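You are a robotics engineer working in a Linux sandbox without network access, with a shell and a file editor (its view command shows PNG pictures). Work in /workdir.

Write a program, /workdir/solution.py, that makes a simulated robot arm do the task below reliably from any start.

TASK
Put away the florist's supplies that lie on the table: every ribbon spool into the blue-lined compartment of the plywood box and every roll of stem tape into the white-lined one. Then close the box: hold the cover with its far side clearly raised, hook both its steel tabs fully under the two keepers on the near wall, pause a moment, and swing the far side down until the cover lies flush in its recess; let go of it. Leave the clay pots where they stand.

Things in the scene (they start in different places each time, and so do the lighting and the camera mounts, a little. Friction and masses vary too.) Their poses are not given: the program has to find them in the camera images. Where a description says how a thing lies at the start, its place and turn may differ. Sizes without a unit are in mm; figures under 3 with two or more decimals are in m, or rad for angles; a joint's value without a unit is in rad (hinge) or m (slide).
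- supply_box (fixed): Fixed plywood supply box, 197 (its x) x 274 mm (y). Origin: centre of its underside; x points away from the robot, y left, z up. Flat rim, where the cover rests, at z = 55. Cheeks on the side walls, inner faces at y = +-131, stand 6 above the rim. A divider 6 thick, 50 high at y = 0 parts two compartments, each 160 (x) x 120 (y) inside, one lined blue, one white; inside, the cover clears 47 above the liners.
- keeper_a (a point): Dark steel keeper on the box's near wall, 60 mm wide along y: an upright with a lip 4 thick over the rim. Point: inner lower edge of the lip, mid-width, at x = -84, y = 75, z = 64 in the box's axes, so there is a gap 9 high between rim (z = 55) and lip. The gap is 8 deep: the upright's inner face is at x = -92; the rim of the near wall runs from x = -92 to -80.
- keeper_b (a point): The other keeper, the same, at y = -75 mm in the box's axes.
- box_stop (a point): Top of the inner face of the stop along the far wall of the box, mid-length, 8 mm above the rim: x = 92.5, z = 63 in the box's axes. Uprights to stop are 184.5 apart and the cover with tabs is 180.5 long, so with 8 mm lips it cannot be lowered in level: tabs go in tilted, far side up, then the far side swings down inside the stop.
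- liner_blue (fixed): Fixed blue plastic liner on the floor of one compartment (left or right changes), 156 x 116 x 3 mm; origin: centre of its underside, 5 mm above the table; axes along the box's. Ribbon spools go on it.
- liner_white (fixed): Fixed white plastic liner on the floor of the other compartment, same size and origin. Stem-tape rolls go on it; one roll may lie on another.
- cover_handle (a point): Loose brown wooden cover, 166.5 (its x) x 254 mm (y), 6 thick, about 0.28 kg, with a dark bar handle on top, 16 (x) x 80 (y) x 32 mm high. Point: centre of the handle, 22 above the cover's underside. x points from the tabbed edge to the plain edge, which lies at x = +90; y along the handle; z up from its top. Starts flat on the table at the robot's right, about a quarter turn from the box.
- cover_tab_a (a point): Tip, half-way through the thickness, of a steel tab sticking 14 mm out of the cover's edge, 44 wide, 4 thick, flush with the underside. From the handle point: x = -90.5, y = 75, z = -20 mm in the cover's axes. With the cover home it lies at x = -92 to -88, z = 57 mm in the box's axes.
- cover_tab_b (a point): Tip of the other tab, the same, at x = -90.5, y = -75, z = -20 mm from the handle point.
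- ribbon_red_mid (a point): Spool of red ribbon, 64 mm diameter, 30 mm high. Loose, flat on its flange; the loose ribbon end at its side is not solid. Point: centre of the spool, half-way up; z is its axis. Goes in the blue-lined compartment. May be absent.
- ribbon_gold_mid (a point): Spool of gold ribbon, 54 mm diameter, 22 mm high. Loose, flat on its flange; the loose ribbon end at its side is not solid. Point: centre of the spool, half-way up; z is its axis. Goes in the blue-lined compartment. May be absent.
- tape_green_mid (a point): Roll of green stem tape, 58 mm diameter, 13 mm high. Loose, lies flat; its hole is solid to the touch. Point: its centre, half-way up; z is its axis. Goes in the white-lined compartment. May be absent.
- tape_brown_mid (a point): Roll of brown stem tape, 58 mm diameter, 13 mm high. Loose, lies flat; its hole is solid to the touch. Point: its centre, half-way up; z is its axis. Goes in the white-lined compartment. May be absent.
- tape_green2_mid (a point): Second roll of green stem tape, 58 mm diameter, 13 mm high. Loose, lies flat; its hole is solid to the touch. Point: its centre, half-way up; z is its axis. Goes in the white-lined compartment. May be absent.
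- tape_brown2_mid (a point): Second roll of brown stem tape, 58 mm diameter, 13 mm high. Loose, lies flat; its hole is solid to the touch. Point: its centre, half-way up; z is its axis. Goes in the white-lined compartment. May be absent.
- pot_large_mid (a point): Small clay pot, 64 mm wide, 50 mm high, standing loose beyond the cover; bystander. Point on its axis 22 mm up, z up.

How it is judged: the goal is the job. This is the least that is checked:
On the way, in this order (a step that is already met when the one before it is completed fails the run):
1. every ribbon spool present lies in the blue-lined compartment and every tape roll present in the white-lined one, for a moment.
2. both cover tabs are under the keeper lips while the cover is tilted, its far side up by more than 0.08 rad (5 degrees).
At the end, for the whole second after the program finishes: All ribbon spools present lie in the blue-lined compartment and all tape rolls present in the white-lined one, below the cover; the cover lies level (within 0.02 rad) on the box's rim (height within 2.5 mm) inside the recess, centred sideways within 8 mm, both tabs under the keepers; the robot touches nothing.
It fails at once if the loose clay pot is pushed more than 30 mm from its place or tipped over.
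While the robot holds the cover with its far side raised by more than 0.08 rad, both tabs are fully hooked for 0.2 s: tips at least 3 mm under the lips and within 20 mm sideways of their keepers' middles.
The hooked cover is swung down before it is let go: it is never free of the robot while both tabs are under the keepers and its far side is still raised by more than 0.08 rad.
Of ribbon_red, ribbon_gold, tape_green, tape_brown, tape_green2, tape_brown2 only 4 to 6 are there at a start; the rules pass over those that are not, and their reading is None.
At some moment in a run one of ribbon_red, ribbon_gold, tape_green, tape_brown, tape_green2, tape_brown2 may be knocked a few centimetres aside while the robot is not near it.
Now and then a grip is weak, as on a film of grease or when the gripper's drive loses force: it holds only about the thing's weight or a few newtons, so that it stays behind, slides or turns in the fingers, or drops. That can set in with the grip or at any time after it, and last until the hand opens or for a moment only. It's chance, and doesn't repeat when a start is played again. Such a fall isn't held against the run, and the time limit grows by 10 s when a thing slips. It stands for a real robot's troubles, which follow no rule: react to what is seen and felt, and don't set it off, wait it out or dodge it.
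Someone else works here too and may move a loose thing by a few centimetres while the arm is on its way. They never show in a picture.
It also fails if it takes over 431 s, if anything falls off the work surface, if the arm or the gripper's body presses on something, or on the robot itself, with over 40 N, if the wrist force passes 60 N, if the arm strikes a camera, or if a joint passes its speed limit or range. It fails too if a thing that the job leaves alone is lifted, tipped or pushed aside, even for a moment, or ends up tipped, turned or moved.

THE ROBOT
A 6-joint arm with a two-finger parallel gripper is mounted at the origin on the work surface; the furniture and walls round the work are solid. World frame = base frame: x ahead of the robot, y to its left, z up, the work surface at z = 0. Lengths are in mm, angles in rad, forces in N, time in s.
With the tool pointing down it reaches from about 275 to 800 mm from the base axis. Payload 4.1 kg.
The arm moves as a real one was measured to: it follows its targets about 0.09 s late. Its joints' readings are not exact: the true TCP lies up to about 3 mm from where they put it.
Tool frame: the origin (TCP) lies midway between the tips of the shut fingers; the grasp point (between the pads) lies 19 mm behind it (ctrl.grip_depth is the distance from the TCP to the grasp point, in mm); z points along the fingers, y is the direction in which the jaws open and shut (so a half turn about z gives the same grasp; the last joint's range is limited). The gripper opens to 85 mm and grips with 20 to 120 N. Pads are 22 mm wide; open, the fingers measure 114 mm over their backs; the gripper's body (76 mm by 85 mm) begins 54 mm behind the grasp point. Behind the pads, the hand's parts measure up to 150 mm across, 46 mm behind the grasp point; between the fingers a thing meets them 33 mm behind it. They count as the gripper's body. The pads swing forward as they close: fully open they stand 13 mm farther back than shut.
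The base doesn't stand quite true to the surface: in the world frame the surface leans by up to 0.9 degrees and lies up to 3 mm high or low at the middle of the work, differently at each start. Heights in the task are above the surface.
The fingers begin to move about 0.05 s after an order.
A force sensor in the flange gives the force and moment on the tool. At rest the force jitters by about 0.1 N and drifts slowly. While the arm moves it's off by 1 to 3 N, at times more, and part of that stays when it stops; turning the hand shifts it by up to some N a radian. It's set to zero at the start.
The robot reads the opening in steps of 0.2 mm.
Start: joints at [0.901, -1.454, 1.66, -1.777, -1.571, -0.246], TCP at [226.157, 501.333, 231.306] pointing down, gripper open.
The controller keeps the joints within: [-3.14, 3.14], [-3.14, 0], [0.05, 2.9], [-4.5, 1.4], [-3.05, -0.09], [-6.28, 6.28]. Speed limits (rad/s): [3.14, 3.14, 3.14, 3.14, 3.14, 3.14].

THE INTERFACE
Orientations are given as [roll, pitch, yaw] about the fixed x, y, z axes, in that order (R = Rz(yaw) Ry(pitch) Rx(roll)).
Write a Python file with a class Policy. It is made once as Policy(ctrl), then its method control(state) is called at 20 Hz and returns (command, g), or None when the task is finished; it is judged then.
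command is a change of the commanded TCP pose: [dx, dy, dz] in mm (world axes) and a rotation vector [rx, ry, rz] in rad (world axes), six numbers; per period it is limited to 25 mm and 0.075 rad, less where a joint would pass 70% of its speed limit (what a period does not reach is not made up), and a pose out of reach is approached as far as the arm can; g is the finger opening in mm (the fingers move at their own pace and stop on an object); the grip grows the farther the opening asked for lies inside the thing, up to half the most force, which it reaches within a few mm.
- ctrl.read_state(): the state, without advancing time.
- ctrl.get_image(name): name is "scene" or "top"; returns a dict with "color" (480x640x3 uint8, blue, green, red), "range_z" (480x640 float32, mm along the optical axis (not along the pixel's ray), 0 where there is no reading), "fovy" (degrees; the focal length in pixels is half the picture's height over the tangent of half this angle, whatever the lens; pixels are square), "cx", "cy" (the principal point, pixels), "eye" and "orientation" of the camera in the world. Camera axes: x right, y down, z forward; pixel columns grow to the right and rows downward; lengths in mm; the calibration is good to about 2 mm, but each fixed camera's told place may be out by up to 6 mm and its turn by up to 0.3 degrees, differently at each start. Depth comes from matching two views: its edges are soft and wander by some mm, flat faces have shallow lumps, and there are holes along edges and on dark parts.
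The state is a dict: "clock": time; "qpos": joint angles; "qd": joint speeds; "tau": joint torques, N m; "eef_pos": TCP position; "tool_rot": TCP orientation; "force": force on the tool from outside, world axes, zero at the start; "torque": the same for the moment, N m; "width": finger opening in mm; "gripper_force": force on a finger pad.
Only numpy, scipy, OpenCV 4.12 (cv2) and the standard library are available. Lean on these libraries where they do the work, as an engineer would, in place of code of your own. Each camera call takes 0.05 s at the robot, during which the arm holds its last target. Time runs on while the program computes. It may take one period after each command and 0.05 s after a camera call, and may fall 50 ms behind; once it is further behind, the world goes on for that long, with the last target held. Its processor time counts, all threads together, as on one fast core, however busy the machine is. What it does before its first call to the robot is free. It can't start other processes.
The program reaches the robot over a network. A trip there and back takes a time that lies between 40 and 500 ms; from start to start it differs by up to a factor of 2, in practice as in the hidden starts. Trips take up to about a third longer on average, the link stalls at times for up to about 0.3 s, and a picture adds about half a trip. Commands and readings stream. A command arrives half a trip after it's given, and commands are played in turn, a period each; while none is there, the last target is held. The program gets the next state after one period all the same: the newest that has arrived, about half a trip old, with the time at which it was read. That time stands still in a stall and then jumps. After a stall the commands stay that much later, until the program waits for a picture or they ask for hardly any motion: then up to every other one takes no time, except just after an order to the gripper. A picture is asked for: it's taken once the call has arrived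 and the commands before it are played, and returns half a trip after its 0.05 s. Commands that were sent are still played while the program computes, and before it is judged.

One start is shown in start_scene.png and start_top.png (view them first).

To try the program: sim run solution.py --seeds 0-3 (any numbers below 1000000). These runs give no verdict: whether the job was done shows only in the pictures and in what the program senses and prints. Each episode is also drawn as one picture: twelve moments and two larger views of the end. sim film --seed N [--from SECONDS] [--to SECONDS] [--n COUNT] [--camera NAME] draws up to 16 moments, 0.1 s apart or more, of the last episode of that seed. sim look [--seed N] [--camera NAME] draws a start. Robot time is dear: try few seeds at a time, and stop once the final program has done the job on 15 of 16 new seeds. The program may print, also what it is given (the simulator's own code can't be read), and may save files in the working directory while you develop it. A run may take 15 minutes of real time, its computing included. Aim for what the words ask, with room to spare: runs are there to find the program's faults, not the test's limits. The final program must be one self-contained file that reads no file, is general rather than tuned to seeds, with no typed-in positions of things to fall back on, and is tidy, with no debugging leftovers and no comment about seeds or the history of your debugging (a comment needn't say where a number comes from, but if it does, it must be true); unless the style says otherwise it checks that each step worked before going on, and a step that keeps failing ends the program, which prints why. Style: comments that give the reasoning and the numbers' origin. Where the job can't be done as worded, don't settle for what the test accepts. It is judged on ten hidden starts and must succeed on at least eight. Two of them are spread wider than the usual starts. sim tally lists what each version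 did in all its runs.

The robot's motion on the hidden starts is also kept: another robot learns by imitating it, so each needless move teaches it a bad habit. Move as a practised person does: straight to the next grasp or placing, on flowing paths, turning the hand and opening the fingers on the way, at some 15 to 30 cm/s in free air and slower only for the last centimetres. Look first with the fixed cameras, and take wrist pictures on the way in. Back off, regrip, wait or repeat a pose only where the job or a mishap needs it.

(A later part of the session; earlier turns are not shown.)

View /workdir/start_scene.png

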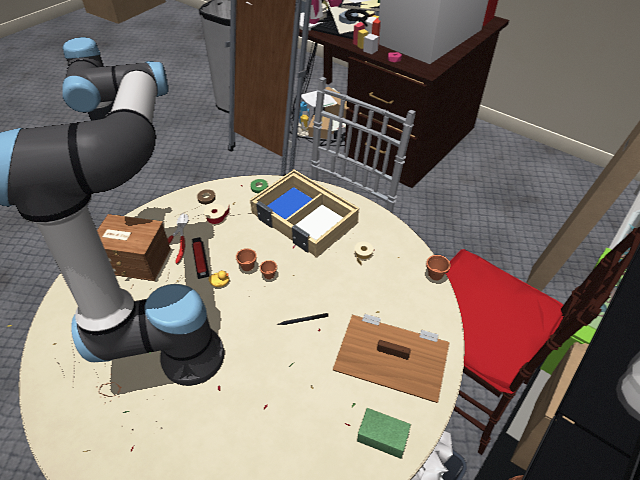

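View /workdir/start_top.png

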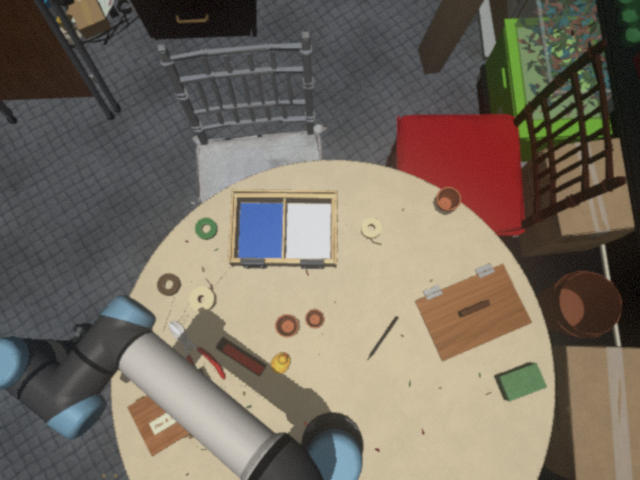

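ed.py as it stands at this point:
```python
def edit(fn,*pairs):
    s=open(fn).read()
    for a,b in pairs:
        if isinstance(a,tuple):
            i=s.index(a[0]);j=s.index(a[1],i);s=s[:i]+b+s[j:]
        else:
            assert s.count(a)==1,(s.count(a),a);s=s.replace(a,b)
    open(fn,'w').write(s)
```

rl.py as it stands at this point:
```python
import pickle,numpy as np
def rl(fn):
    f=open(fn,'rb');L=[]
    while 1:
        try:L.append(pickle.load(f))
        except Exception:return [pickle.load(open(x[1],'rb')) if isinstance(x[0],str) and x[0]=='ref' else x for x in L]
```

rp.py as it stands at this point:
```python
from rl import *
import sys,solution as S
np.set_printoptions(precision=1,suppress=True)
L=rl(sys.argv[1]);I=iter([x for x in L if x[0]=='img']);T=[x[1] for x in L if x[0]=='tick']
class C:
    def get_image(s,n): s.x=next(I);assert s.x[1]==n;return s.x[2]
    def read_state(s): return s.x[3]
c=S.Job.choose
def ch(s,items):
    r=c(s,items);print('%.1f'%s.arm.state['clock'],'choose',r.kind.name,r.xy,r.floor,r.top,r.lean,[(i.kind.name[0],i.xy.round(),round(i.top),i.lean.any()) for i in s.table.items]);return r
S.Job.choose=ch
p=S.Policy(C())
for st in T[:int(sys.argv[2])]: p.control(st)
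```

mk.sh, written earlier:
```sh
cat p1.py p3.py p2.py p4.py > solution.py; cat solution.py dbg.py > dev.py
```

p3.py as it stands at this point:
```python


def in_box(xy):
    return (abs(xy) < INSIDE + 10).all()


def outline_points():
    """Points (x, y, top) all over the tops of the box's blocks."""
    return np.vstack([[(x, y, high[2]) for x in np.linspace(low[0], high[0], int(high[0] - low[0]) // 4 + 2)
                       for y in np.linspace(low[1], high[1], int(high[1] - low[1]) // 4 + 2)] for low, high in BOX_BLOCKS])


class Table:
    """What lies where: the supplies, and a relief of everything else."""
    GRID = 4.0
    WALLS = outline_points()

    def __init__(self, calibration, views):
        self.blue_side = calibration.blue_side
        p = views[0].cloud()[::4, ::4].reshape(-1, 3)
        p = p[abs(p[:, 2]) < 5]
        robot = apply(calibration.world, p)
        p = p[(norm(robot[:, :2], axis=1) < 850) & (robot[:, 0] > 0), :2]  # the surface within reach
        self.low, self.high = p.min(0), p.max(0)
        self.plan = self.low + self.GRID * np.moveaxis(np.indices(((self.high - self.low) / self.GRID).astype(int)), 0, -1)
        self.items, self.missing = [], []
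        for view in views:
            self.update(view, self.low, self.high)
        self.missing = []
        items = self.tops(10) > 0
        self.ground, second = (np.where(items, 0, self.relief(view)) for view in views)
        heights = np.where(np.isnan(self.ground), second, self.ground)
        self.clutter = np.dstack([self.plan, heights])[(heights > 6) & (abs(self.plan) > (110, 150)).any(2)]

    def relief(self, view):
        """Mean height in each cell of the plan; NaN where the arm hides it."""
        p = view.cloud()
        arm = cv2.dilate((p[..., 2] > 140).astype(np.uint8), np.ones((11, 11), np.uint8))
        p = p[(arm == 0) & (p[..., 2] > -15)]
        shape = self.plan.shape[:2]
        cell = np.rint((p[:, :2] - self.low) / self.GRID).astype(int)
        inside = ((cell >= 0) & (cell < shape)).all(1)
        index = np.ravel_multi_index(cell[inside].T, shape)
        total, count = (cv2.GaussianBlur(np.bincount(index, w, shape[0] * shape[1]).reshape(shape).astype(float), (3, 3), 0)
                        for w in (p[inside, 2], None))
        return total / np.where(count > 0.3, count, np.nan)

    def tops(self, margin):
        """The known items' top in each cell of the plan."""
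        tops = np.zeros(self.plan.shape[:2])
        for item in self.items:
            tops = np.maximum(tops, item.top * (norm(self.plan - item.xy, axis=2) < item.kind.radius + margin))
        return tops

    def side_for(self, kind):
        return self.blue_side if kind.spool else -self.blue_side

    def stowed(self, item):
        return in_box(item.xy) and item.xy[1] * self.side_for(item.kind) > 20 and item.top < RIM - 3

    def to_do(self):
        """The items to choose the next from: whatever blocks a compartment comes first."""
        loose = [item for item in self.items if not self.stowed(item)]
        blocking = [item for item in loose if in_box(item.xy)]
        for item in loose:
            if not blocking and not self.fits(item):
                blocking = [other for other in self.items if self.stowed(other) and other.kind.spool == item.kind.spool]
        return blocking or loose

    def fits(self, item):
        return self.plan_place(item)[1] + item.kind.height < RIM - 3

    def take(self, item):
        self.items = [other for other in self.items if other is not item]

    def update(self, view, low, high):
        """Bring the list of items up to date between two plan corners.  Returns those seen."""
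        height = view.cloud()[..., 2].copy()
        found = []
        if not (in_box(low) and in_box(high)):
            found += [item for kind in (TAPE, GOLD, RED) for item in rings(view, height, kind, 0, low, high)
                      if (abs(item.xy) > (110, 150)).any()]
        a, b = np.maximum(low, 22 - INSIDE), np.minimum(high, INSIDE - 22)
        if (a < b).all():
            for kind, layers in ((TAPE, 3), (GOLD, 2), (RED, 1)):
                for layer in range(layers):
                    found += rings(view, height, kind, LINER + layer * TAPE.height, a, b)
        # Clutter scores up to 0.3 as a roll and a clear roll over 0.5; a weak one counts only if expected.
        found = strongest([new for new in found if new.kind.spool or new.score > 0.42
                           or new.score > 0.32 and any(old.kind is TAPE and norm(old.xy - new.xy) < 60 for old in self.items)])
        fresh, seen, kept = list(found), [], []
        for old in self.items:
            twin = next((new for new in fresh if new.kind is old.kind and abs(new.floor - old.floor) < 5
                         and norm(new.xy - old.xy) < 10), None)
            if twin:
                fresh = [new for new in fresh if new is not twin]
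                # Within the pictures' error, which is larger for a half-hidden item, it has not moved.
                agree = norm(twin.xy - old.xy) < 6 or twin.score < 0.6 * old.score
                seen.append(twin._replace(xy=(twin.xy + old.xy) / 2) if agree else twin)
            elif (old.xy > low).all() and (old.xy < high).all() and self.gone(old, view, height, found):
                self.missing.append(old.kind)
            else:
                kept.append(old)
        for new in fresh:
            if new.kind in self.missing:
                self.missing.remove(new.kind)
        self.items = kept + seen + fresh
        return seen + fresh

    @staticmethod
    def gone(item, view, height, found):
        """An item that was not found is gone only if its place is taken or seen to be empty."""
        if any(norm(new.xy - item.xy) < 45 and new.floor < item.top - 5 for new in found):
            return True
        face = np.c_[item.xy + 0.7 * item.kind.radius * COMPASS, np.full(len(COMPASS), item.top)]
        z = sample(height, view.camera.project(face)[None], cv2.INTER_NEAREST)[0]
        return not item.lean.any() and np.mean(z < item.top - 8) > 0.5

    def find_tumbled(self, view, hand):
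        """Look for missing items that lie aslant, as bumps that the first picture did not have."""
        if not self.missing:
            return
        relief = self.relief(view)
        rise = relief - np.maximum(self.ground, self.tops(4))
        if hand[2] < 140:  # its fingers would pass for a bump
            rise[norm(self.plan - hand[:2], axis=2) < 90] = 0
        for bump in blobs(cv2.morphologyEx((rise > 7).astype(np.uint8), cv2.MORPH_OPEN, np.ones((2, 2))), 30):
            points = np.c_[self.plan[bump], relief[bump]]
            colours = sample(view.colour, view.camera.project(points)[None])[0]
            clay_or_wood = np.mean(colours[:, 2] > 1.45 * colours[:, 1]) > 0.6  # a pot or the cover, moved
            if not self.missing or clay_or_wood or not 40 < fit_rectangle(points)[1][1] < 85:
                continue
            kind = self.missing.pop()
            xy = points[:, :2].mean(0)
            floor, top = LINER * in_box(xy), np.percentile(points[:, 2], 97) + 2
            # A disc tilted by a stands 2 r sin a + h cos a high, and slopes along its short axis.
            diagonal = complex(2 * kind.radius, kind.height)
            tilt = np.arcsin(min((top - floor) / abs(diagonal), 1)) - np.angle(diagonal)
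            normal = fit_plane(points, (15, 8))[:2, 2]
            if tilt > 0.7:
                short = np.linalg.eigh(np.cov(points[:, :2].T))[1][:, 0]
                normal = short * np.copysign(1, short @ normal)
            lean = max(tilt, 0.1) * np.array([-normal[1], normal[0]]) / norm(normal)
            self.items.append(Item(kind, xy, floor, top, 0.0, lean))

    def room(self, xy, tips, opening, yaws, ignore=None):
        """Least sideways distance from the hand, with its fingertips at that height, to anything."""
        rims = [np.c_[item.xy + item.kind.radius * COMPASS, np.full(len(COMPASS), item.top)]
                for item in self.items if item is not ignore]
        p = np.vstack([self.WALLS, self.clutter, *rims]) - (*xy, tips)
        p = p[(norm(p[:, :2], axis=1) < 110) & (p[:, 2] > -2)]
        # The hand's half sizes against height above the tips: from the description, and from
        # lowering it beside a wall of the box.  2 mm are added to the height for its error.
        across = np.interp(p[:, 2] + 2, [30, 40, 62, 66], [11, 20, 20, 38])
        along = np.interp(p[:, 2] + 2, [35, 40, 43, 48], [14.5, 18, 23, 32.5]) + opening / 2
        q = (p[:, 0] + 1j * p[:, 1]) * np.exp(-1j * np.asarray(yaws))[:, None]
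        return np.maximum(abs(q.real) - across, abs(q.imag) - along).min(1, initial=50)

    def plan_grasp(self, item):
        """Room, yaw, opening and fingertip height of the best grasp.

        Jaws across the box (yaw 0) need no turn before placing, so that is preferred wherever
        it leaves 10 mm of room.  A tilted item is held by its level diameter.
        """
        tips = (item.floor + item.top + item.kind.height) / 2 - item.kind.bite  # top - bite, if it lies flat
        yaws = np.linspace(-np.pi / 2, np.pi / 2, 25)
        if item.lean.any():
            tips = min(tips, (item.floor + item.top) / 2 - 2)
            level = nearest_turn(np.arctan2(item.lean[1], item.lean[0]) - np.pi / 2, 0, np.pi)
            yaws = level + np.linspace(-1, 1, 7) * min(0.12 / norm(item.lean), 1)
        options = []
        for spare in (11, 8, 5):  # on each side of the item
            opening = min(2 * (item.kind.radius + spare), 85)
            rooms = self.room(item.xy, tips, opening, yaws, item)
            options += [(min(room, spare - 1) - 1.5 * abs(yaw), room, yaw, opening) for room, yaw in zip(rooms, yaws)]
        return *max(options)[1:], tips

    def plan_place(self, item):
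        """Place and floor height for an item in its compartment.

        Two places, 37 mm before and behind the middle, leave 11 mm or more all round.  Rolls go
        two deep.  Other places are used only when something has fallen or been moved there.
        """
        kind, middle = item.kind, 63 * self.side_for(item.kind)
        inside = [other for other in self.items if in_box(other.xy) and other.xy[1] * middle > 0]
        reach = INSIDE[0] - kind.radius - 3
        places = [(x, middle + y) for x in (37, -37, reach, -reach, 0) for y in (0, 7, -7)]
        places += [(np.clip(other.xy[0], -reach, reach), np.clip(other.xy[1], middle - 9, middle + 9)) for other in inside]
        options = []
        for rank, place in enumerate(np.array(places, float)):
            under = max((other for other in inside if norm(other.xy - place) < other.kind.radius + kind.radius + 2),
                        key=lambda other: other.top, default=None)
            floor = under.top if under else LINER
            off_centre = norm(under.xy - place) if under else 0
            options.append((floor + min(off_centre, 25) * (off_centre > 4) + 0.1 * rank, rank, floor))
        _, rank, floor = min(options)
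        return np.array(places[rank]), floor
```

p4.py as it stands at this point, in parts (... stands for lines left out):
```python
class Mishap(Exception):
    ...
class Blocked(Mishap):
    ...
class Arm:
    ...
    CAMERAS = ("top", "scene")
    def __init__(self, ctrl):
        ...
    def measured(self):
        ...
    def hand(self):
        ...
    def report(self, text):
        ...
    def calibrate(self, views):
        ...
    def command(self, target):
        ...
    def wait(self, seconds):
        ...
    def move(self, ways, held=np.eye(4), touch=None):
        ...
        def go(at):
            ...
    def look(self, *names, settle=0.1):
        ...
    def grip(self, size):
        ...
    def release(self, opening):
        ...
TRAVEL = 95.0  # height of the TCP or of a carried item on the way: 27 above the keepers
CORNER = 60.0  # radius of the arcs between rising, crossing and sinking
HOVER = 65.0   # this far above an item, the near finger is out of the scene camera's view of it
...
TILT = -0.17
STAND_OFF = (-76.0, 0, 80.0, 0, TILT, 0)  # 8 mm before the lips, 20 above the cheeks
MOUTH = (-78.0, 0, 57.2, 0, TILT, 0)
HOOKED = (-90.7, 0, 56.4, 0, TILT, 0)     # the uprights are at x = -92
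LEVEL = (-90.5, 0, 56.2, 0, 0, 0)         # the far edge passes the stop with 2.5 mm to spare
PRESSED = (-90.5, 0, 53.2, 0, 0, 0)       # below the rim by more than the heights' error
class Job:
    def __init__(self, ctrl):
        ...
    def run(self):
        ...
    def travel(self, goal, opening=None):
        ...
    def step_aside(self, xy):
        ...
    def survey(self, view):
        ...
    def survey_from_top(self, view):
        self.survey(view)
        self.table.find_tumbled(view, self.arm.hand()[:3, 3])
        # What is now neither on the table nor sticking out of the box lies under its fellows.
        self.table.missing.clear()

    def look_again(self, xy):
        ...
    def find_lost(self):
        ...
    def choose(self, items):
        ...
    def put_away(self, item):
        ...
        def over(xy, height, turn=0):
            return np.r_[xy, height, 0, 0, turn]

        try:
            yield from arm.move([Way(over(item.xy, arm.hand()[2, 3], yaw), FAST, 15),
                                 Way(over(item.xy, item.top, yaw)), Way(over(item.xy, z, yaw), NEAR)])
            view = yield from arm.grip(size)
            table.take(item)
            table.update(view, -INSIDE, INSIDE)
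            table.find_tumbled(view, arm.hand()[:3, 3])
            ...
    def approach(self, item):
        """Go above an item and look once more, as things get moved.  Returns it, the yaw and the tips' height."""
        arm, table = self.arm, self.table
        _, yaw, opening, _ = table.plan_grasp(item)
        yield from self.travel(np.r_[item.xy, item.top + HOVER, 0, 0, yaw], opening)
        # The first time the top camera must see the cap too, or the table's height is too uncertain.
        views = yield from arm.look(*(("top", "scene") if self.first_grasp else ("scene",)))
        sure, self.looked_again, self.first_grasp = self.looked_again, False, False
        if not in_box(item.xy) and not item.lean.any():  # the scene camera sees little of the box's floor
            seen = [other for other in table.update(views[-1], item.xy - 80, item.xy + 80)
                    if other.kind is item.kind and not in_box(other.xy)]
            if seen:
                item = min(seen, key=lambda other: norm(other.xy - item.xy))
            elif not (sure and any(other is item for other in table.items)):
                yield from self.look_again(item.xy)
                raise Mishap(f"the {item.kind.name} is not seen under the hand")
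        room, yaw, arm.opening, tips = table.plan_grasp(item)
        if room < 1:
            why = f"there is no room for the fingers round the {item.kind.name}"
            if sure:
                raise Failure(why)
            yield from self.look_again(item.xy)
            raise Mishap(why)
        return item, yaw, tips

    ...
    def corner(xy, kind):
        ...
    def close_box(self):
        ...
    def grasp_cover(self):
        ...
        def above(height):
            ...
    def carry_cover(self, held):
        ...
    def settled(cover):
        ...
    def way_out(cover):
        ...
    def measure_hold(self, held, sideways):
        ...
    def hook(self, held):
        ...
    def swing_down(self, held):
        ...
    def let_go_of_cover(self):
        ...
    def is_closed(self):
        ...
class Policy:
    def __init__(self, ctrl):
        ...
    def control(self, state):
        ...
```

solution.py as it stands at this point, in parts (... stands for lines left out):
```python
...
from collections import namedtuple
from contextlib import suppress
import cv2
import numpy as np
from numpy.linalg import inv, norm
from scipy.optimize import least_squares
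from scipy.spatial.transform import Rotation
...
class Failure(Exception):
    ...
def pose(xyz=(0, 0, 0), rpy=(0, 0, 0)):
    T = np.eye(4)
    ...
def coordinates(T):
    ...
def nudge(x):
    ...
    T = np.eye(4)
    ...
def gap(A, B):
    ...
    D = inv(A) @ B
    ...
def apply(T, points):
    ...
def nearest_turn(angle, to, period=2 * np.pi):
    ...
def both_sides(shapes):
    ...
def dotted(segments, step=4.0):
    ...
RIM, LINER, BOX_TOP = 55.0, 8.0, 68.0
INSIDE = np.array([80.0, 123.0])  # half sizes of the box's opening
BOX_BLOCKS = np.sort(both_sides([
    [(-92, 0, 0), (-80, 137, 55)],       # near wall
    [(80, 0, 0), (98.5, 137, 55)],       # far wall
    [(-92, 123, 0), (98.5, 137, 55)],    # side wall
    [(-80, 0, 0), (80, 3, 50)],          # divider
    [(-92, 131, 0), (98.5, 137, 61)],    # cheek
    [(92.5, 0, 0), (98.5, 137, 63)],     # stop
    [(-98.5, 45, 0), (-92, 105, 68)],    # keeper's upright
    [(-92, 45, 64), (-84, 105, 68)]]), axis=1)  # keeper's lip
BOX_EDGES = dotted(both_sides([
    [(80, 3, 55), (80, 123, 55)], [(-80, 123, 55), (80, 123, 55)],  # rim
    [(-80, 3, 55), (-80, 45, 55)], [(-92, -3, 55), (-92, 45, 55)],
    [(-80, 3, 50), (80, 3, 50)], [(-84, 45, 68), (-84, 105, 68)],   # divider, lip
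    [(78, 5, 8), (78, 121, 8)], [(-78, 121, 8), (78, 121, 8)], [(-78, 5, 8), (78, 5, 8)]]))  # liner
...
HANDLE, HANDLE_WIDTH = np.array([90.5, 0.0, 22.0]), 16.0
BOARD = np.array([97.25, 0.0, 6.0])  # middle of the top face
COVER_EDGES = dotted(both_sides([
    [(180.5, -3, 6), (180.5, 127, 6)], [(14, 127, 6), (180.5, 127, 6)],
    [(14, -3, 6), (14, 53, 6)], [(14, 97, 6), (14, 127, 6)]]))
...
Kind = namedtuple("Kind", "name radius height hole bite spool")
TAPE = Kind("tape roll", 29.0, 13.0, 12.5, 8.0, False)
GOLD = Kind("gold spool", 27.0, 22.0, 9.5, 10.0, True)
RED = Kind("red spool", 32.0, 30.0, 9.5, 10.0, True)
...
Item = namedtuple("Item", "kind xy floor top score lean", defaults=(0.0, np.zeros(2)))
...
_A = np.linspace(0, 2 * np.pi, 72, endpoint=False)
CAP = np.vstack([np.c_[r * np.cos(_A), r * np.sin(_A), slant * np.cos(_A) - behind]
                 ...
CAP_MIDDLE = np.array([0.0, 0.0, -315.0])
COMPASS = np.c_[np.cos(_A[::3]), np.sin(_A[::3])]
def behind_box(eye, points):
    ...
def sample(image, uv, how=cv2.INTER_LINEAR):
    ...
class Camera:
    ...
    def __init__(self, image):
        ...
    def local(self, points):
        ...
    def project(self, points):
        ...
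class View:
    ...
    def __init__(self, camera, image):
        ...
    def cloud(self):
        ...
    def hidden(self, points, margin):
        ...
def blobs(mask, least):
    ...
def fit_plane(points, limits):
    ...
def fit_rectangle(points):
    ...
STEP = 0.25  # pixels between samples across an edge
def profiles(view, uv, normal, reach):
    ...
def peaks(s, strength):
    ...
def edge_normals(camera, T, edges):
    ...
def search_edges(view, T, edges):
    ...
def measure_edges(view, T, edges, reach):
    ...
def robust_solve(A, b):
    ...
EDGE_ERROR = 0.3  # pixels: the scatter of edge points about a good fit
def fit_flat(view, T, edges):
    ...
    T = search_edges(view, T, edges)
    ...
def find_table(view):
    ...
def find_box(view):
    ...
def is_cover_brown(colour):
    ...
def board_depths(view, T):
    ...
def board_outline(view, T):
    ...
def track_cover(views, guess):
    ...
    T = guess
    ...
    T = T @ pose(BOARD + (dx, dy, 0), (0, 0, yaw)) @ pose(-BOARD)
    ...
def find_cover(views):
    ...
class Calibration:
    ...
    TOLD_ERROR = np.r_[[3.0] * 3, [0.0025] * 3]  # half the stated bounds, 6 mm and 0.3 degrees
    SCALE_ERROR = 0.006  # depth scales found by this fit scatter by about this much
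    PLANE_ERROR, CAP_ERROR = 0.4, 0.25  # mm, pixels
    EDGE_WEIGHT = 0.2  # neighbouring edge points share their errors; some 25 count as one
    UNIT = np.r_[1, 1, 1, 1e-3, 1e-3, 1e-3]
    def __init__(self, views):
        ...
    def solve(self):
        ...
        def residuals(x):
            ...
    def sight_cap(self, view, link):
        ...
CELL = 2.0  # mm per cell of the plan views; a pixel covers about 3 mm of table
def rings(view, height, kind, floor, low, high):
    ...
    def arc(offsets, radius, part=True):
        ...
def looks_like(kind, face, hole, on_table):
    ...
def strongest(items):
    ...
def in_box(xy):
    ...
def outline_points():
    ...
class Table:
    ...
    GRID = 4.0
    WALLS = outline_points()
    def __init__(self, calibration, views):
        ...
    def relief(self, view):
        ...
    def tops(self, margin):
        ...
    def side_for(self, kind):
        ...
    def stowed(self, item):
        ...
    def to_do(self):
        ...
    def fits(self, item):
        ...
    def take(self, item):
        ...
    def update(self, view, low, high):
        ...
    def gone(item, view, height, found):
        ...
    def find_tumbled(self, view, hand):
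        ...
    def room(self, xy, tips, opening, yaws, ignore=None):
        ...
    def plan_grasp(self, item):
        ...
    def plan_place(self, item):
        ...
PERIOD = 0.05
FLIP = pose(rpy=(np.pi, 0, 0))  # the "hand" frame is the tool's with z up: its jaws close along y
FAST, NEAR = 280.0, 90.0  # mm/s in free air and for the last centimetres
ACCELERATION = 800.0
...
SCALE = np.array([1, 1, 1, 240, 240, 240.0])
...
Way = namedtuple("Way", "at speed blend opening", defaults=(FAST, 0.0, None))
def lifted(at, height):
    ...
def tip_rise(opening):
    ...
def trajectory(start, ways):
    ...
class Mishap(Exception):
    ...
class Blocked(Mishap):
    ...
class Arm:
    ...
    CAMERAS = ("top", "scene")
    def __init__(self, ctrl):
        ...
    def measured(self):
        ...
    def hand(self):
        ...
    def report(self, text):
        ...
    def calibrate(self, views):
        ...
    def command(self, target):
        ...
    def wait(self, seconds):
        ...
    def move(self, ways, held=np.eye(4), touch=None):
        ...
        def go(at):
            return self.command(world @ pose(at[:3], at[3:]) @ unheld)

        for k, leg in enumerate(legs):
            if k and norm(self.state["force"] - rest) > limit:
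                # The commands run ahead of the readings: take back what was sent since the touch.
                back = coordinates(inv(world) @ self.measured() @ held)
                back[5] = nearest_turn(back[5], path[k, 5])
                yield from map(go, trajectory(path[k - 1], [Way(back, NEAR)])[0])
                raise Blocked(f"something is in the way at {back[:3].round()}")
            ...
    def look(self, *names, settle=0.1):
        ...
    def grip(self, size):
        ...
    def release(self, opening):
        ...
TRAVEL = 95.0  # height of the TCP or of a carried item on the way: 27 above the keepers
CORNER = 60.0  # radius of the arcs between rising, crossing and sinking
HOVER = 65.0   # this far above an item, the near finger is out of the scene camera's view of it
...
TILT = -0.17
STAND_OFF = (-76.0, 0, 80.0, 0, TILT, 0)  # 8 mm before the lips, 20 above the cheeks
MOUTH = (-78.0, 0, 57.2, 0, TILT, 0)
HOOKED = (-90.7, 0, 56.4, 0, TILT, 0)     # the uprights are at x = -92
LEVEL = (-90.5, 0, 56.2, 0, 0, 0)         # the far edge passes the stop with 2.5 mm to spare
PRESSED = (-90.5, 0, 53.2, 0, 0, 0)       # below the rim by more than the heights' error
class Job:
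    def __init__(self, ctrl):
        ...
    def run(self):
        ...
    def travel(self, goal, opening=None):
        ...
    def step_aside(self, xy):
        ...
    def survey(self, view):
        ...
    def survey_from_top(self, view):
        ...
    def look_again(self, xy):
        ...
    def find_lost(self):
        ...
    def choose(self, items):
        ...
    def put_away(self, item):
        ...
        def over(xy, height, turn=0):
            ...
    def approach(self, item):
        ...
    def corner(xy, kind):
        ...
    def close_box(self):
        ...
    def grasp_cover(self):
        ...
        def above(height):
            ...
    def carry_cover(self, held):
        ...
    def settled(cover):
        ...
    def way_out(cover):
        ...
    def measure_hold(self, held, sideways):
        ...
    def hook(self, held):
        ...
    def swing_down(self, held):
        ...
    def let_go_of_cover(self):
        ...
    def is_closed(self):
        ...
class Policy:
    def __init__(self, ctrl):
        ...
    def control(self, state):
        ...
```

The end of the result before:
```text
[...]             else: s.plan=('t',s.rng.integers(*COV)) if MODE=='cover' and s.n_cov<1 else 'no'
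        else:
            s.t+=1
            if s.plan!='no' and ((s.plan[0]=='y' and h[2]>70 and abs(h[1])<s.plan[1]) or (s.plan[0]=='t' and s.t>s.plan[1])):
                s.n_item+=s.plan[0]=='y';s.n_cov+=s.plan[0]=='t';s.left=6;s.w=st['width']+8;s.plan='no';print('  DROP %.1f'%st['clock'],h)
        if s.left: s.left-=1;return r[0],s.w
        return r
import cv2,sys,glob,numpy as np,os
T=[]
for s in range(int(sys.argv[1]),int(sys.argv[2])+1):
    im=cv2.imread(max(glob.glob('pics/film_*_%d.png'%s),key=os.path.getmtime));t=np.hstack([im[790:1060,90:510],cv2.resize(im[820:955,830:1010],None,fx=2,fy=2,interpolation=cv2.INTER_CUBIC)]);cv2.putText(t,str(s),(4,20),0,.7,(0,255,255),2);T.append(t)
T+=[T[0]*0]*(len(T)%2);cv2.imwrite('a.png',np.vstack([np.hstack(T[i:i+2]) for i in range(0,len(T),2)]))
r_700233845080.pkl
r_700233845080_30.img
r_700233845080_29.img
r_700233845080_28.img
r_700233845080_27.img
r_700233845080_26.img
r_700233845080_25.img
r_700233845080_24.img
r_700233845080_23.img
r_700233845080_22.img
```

```bash
cd /workdir; cp p3.py p3.bak; cp p4.py p4.bak
python3 - <<'E'
from ed import edit
edit('p3.py',
("((TAPE, 3), (GOLD, 2), (RED, 1))","((TAPE, 3), (GOLD, 1), (RED, 1))"),
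(("        for bump in blobs(cv2.morphologyEx","            kind = self.missing.pop()"),
'''        # Walls' soft edges leave ridges up to two cells wide; a roll standing on edge covers three.
        for bump in blobs(cv2.morphologyEx((rise > 7).astype(np.uint8), cv2.MORPH_OPEN, np.ones((3, 3))), 30):
            points = np.c_[self.plan[bump], relief[bump]]
            colours = sample(view.colour, view.camera.project(points)[None])[0]
            clay_or_wood = np.mean(colours[:, 2] > 1.45 * colours[:, 1]) > 0.6  # a pot or the cover, moved
            if not self.missing or clay_or_wood or not 40 < fit_rectangle(points)[1][1] < 85:
                continue
'''))
E
sh mk.sh
cat > t20.py <<'E'
from rl import *
import sys,glob,solution as S,cv2,io,contextlib
from numpy.linalg import norm
np.set_printoptions(precision=1,suppress=True)
# false-bump census: call find_tumbled with a fake missing item at each top picture of the replay
def run(fn):
    L=rl(fn);I=iter([x for x in L if x[0]=='img']);T=[x[1] for x in L if x[0]=='tick']
    class C:
        def get_image(s,n): s.x=next(I);assert s.x[1]==n;return s.x[2]
        def read_state(s): return s.x[3]
    p=S.Policy(C())
    try:
        for st in T:
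            if p.control(st) is None: break
    except (AssertionError,StopIteration,RuntimeError) as e: print('  diverged',st['clock'])
ft=S.Table.find_tumbled
N=[0]
def f(s,v,h):
    it,mi=list(s.items),list(s.missing);s.missing=[S.TAPE]*3;ft(s,v,h);N[0]+=1
    for i in s.items[len(it):]: print('   bump',[k.name for k in mi],i.xy,round(i.top,1),'hand',h)
    s.items,s.missing=it,mi;ft(s,v,h)
S.Table.find_tumbled=f
for fn in sys.argv[1:]:
    print(fn);run(fn)
print(N)
E
python3 t20.py $(ls -t data/*.pkl | head -14) 2>&1 | tail -80
```

```text
data/r_700233845080.pkl
   bump [] [-123.3  217.2] 33.4 hand [ 126.1 -291.7    0.2]
   bump [] [ 52.  121.2] 51.9 hand [ 126.1 -291.7    0.2]
   bump [] [-45.2 123.5] 52.1 hand [ 126.1 -291.7    0.2]
27.8 s: putting away: the fingers closed to 80 mm, not 58
   bump [] [ 109.  -107.3] 56.6 hand [ 65.7 226.4   0.2]
   bump [] [ -62.2 -389.6] 62.8 hand [-108.4 -338.9  140. ]
51.2 s: putting away: it slipped out of the fingers
  diverged 52.9083
data/r_558805705.pkl
data/r_428095550.pkl
10.1 s: putting away: it slipped out of the fingers
   bump [] [ -75.8 -133.4] 58.0 hand [-122.5 -337.3  140.4]
19.6 s: putting away: it slipped out of the fingers
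   bump [] [ 61.5 339.6] 32.5 hand [  43.6 -228.8    7.7]
29.9 s: putting away: the tape roll is not seen under the hand
42.1 s: putting away: the tape roll is not seen under the hand
86.7 s: the supplies are put away and the box is closed
data/r_428148508.pkl
8.5 s: putting away: it slipped out of the fingers
15.2 s: putting away: it slipped out of the fingers
22.6 s: putting away: it slipped out of the fingers
   bump [] [-544.6 -417.1] 46.3 hand [-172.6  292.3    8.1]
82.1 s: the supplies are put away and the box is closed
data/r_428150026.pkl
13.6 s: putting away: it slipped out of the fingers
   bump [] [109.5 -88.9] 55.2 hand [  42.1 -209.5    0.2]
   bump [] [-512.3  364.8] 117.5 hand [-165.7 -324.8   13. ]
53.8 s: closing the box: it slipped out of the fingers
69.0 s: the supplies are put away and the box is closed
data/r_428149233.pkl
   bump [] [ 80.  -35.2] 54.8 hand [-133.3  484.2    0.2]
   bump [] [23.7 14.9] 30.5 hand [ 19.3 212.1  13.6]
18.8 s: putting away: it slipped out of the fingers
Stopped: there is no room for the fingers round the red spool.
data/e2_1799214538609413818.pkl
data/e2_1799214541051891222.pkl
data/e2_1799214487332716434.pkl
data/e2_1799214487324531154.pkl
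data/e2_1799214487318043535.pkl
data/e2_1799214487349989373.pkl
data/e1_log.pkl
data/e1_pic8.pkl
Traceback (most recent call last):
  File "/workdir/rl.py", line 5, in rl
    try:L.append(pickle.load(f))
                 ~~~~~~~~~~~^^^
EOFError: Ran out of input

During handling of the above exception, another exception occurred:

Traceback (most recent call last):
  File "/workdir/t20.py", line 24, in <module>
    print(fn);run(fn)
              ~~~^^^^
  File "/workdir/t20.py", line 7, in run
    L=rl(fn);I=iter([x for x in L if x[0]=='img']);T=[x[1] for x in L if x[0]=='tick']
  File "/workdir/rl.py", line 6, in rl
    except Exception:return [pickle.load(open(x[1],'rb')) if isinstance(x[0],str) and x[0]=='ref' else x for x in L]
                                                                        ~^^^
KeyError: 0
```

```bash
cd /workdir
python3 - <<'E'
from ed import edit
edit('p3.py',
("""        self.clutter = np""","""        # The walls' soft edges differ from picture to picture, so there the ground is their top.
        for low, high in BOX_BLOCKS:
            near = ((self.plan > low[:2] - 8) & (self.plan < high[:2] + 8)).all(2)
            self.ground[near] = np.fmax(self.ground[near], high[2])
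        self.clutter = np"""),
(("    def find_tumbled","        for bump in"),
'''    def find_tumbled(self, view, hand, low, high):
        """Look for missing items that lie aslant, as bumps that the first picture did not have."""
        if not self.missing:
            return
        relief = self.relief(view)
        rise = relief - np.maximum(self.ground, self.tops(4))
        rise[~((self.plan > low) & (self.plan < high)).all(2)] = 0
        rise[norm(self.plan - hand, axis=2) < 90] = 0  # its fingers would pass for a bump
        # Soft edges leave ridges up to two cells wide; even a roll standing on edge covers three.
'''))
edit('p4.py',
("self.table.find_tumbled(view, self.arm.hand()[:3, 3])","self.table.find_tumbled(view, self.arm.hand()[:2, 3], self.table.low, self.table.high)"),
("table.find_tumbled(view, arm.hand()[:3, 3])","table.find_tumbled(view, item.xy, -INSIDE, INSIDE)"),
(("            seen = [other for other in table.update","        room, yaw, arm.opening"),
'''            seen = table.update(views[-1], item.xy - 80, item.xy + 80)
            if table.missing:  # something has been moved out of that window
                seen = table.update(views[-1], table.low, table.high)
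            seen = [other for other in seen if other.kind is item.kind and not in_box(other.xy)
                    and norm(other.xy - item.xy) < 100]
            # Not seen, but not seen to be gone either: right if it was just seen, or if the box hides it.
            rim = np.c_[item.xy + item.kind.radius * COMPASS, np.full(len(COMPASS), item.top)]
            excused = sure or behind_box(views[-1].camera.pose[:3, 3], rim).mean() > 0.3
            if seen:
                item = min(seen, key=lambda other: norm(other.xy - item.xy))
            elif not (excused and any(other is item for other in table.items)):
                yield from self.look_again(item.xy)
                raise Mishap(f"the {item.kind.name} is not seen under the hand")
'''))
E
sh mk.sh
sed -i 's/def f(s,v,h):/def f(s,v,h,a,b):/; s/ft(s,v,h);N/ft(s,v,h,a,b);N/; s/=it,mi;ft(s,v,h)/=it,mi;ft(s,v,h,a,b)/' t20.py
python3 t20.py $(ls -t data/r_*.pkl | head -14) 2>&1 | tail -80; python3 rp.py data/r_428095550.pkl 900
```

```text
data/r_700233845080.pkl
27.8 s: putting away: the fingers closed to 80 mm, not 58
51.2 s: putting away: it slipped out of the fingers
  diverged 52.9083
data/r_558805705.pkl
data/r_428095550.pkl
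10.1 s: putting away: it slipped out of the fingers
19.6 s: putting away: it slipped out of the fingers
35.3 s: putting away: the fingers closed to 80 mm, not 58
44.5 s: putting away: the fingers closed to 80 mm, not 58
  diverged 43.1083
data/r_428148508.pkl
8.5 s: putting away: it slipped out of the fingers
15.2 s: putting away: it slipped out of the fingers
22.6 s: putting away: it slipped out of the fingers
82.1 s: the supplies are put away and the box is closed
data/r_428150026.pkl
13.6 s: putting away: it slipped out of the fingers
   bump [] [-512.3  364.8] 117.5 hand [-165.7 -324.8]
53.8 s: closing the box: it slipped out of the fingers
69.0 s: the supplies are put away and the box is closed
data/r_428149233.pkl
18.8 s: putting away: it slipped out of the fingers
Stopped: there is no room for the fingers round the red spool.
[34]
0.8 choose tape roll [-164.1  431.6] 0 13.0 [0. 0.] [('t', array([ 41., 245.]), 13, np.False_), ('t', array([-165.,  333.]), 13, np.False_), ('t', array([-79., 391.]), 13, np.False_), ('t', array([-164.,  432.]), 13, np.False_), ('g', array([  44., -228.]), 22, np.False_), ('r', array([  9., 337.]), 30, np.False_)]
10.1 s: putting away: it slipped out of the fingers
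10.1 choose tape roll [-11.9 217.3] 0 13.0 [0. 0.] [('t', array([ 42., 246.]), 13, np.False_), ('t', array([-165.,  334.]), 13, np.False_), ('t', array([-79., 391.]), 13, np.False_), ('g', array([  44., -229.]), 22, np.False_), ('r', array([  9., 337.]), 30, np.False_), ('t', array([-12., 217.]), 13, np.False_)]
19.6 s: putting away: it slipped out of the fingers
19.6 choose gold spool [  43.9 -228.9] 0 22.0 [0. 0.] [('t', array([-166.,  334.]), 13, np.False_), ('t', array([-80., 391.]), 13, np.False_), ('g', array([  44., -229.]), 22, np.False_), ('r', array([  9., 338.]), 30, np.False_), ('t', array([ 41., 246.]), 13, np.False_), ('t', array([  0., 172.]), 13, np.False_)]
24.9 choose tape roll [  0.1 171.9] 0 13.0 [0. 0.] [('t', array([-166.,  334.]), 13, np.False_), ('t', array([-80., 391.]), 13, np.False_), ('r', array([  9., 338.]), 30, np.False_), ('t', array([ 41., 246.]), 13, np.False_), ('t', array([  0., 172.]), 13, np.False_), ('g', array([ 37., -63.]), 30, np.False_)]
35.3 s: putting away: the fingers closed to 80 mm, not 58
35.3 choose tape roll [ 42.1 245.2] 0 13.0 [0. 0.] [('t', array([ 42., 245.]), 13, np.False_), ('t', array([-166.,  335.]), 13, np.False_), ('t', array([-80., 391.]), 13, np.False_), ('g', array([ 36., -65.]), 30, np.False_), ('r', array([ 62., 348.]), 30, np.False_)]
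44.5 s: putting away: the fingers closed to 80 mm, not 58
44.5 choose red spool [ 61.9 347.9] 0 30.0 [0. 0.] [('r', array([ 62., 348.]), 30, np.False_), ('t', array([-166.,  335.]), 13, np.False_), ('t', array([-80., 391.]), 13, np.False_), ('g', array([ 36., -66.]), 30, np.False_), ('t', array([37., 62.]), 21, np.False_)]
Traceback (most recent call last):
  File "/workdir/rp.py", line 13, in <module>
    for st in T[:int(sys.argv[2])]: p.control(st)
                                    ~~~~~~~~~^^^^
  File "/workdir/solution.py", line 1264, in control
    return next(self.steps, None)
  File "/workdir/solution.py", line 962, in run
    yield from self.put_away(self.choose(to_do))
  File "/workdir/solution.py", line 1027, in put_away
    item, yaw, tips = yield from self.approach(item)
                      ^^^^^^^^^^^^^^^^^^^^^^^^^^^^^^
  File "/workdir/solution.py", line 1067, in approach
    views = yield from arm.look(*(("top", "scene") if self.first_grasp else ("scene",)))
            ^^^^^^^^^^^^^^^^^^^^^^^^^^^^^^^^^^^^^^^^^^^^^^^^^^^^^^^^^^^^^^^^^^^^^^^^^^^^
  File "/workdir/solution.py", line 898, in look
    views = [View(self.calibration.cameras[self.CAMERAS.index(name)], self.ctrl.get_image(name)) for name in names]
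                                                                      ~~~~~~~~~~~~~~~~~~~^^^^^^
  File "/workdir/rp.py", line 6, in get_image
    def get_image(s,n): s.x=next(I);assert s.x[1]==n;return s.x[2]
                                           ^^^^^^^^^
AssertionError
```

```bash
cd /workdir
python3 - <<'E'
from ed import edit
edit('p3.py',
("""            if not self.missing or clay_or_wood or not""","""            part_of_arm = points[:, 2].max() > 100
            if not self.missing or clay_or_wood or part_of_arm or not"""))
edit('p4.py',
("""                yield from map(go, trajectory(path[k - 1], [Way(back, NEAR)])[0])
""","""                if not touch:  # a hard knock: give way to it by 3 mm
                    back[:3] += 3 * np.dot(self.state["force"], world[:3, :3]) / norm(self.state["force"])
                yield from map(go, trajectory(path[k - 1], [Way(back, NEAR)])[0])
                if not touch:  # or the next move would stop at the same, late readings
                    yield from self.wait(0.7)
"""))
E
sh mk.sh; awk 'length>130{print FILENAME":"FNR": "length}' solution.py; python3 -m pyflakes solution.py 2>&1 | head; sim run dev.py --seeds 54-55 | grep -v -e drawn -e printed | cut -c1-200
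```

```text
seed 54: ran (64.63 s, 1.44 s of it while the program computed)
  peaks (forces smoothed over 0.04 s; joint_speed as a share of its limit): {'wrist_N': 16.79, 'joint_speed': 0.37}; upsets: ['ribbon_red was moved 30 mm at 3.5 s', 'ribbon_red knocked at 27.0 s']
    data/r_33759954200.pkl
     upd 0.0 + t(-112,344,0|0.88) t(-32,309,0|0.85) t(65,226,0|0.84) t(125,-291,0|0.82) r(-96,253,0|0.51) g(-18,212,0|0.45) -  []
      unseen tape roll [-31.25 309.04]
     upd 18.7 +  - r(-96,252,0|0.58) ['red spool']
     upd 18.7 + r(-116,229,0|0.52) -  []
    28.2 s: the grip is weak (15 N); gripping again
     upd 34.0 + r(-149,203,0|0.66) - r(-116,229,0|0.52) []
     cover 47.1 1 [  -42.3  -368.4     0.      0.      0.  -2687.3] -> [  -42.1  -370.      2.1     4.4    16.4 -2688.9]
     cover 54.0 2 [ -76.    0.   80.   -0. -170.   -0.] -> [ -76.8    1.9   80.5    5.6 -163.3   -4.9]
     cover 58.0 2 [ -90.7    0.    56.3    0.  -170.    -0. ] -> [ -91.     0.3   56.1   -2.3 -169.    -1.1]
     cover 63.1 2 [ -90.8    0.1   56.2   -1.1 -169.5   -0.6] -> [-89.4   0.3  55.6   2.5   5.4  -0.7]
    63.1 s: the supplies are put away and the box is closed
seed 55: ran (57.87 s, 1.32 s of it while the program computed)
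  peaks (forces smoothed over 0.04 s; joint_speed as a share of its limit): {'wrist_N': 14.36, 'joint_speed': 0.27}; upsets: ['ribbon_red was moved 21 mm at 3.3 s']
    data/r_33766658560.pkl
     upd 0.0 + t(-24,373,0|0.87) t(5,222,0|0.87) t(131,-188,0|0.87) t(-62,296,0|0.84) r(-127,206,0|0.48) g(-162,366,0|0.48) -  []
     upd 22.2 + r(-122,226,0|0.37) - r(-127,206,0|0.54) []
     cover 41.7 1 [  -27.8  -279.8     0.      0.      0.  -2795.4] -> [  -26.7  -279.3    -0.1    -5.1     1.2 -2787.6]
     cover 48.0 2 [ -76.     0.    79.9    0.1 -170.     0. ] -> [ -76.9    1.2   77.    10.9 -168.3   -3.6]
     cover 51.6 2 [ -90.7    0.    56.4    0.  -170.    -0. ] -> [ -89.9    0.3   52.8    2.9 -175.5   -1.2]
     cover 56.4 2 [ -89.9    0.3   52.8    2.9 -175.5   -1.2] -> [-89.8   1.   53.    4.4 -12.4  -3.4]
    56.4 s: the supplies are put away and the box is closed
2 run
```

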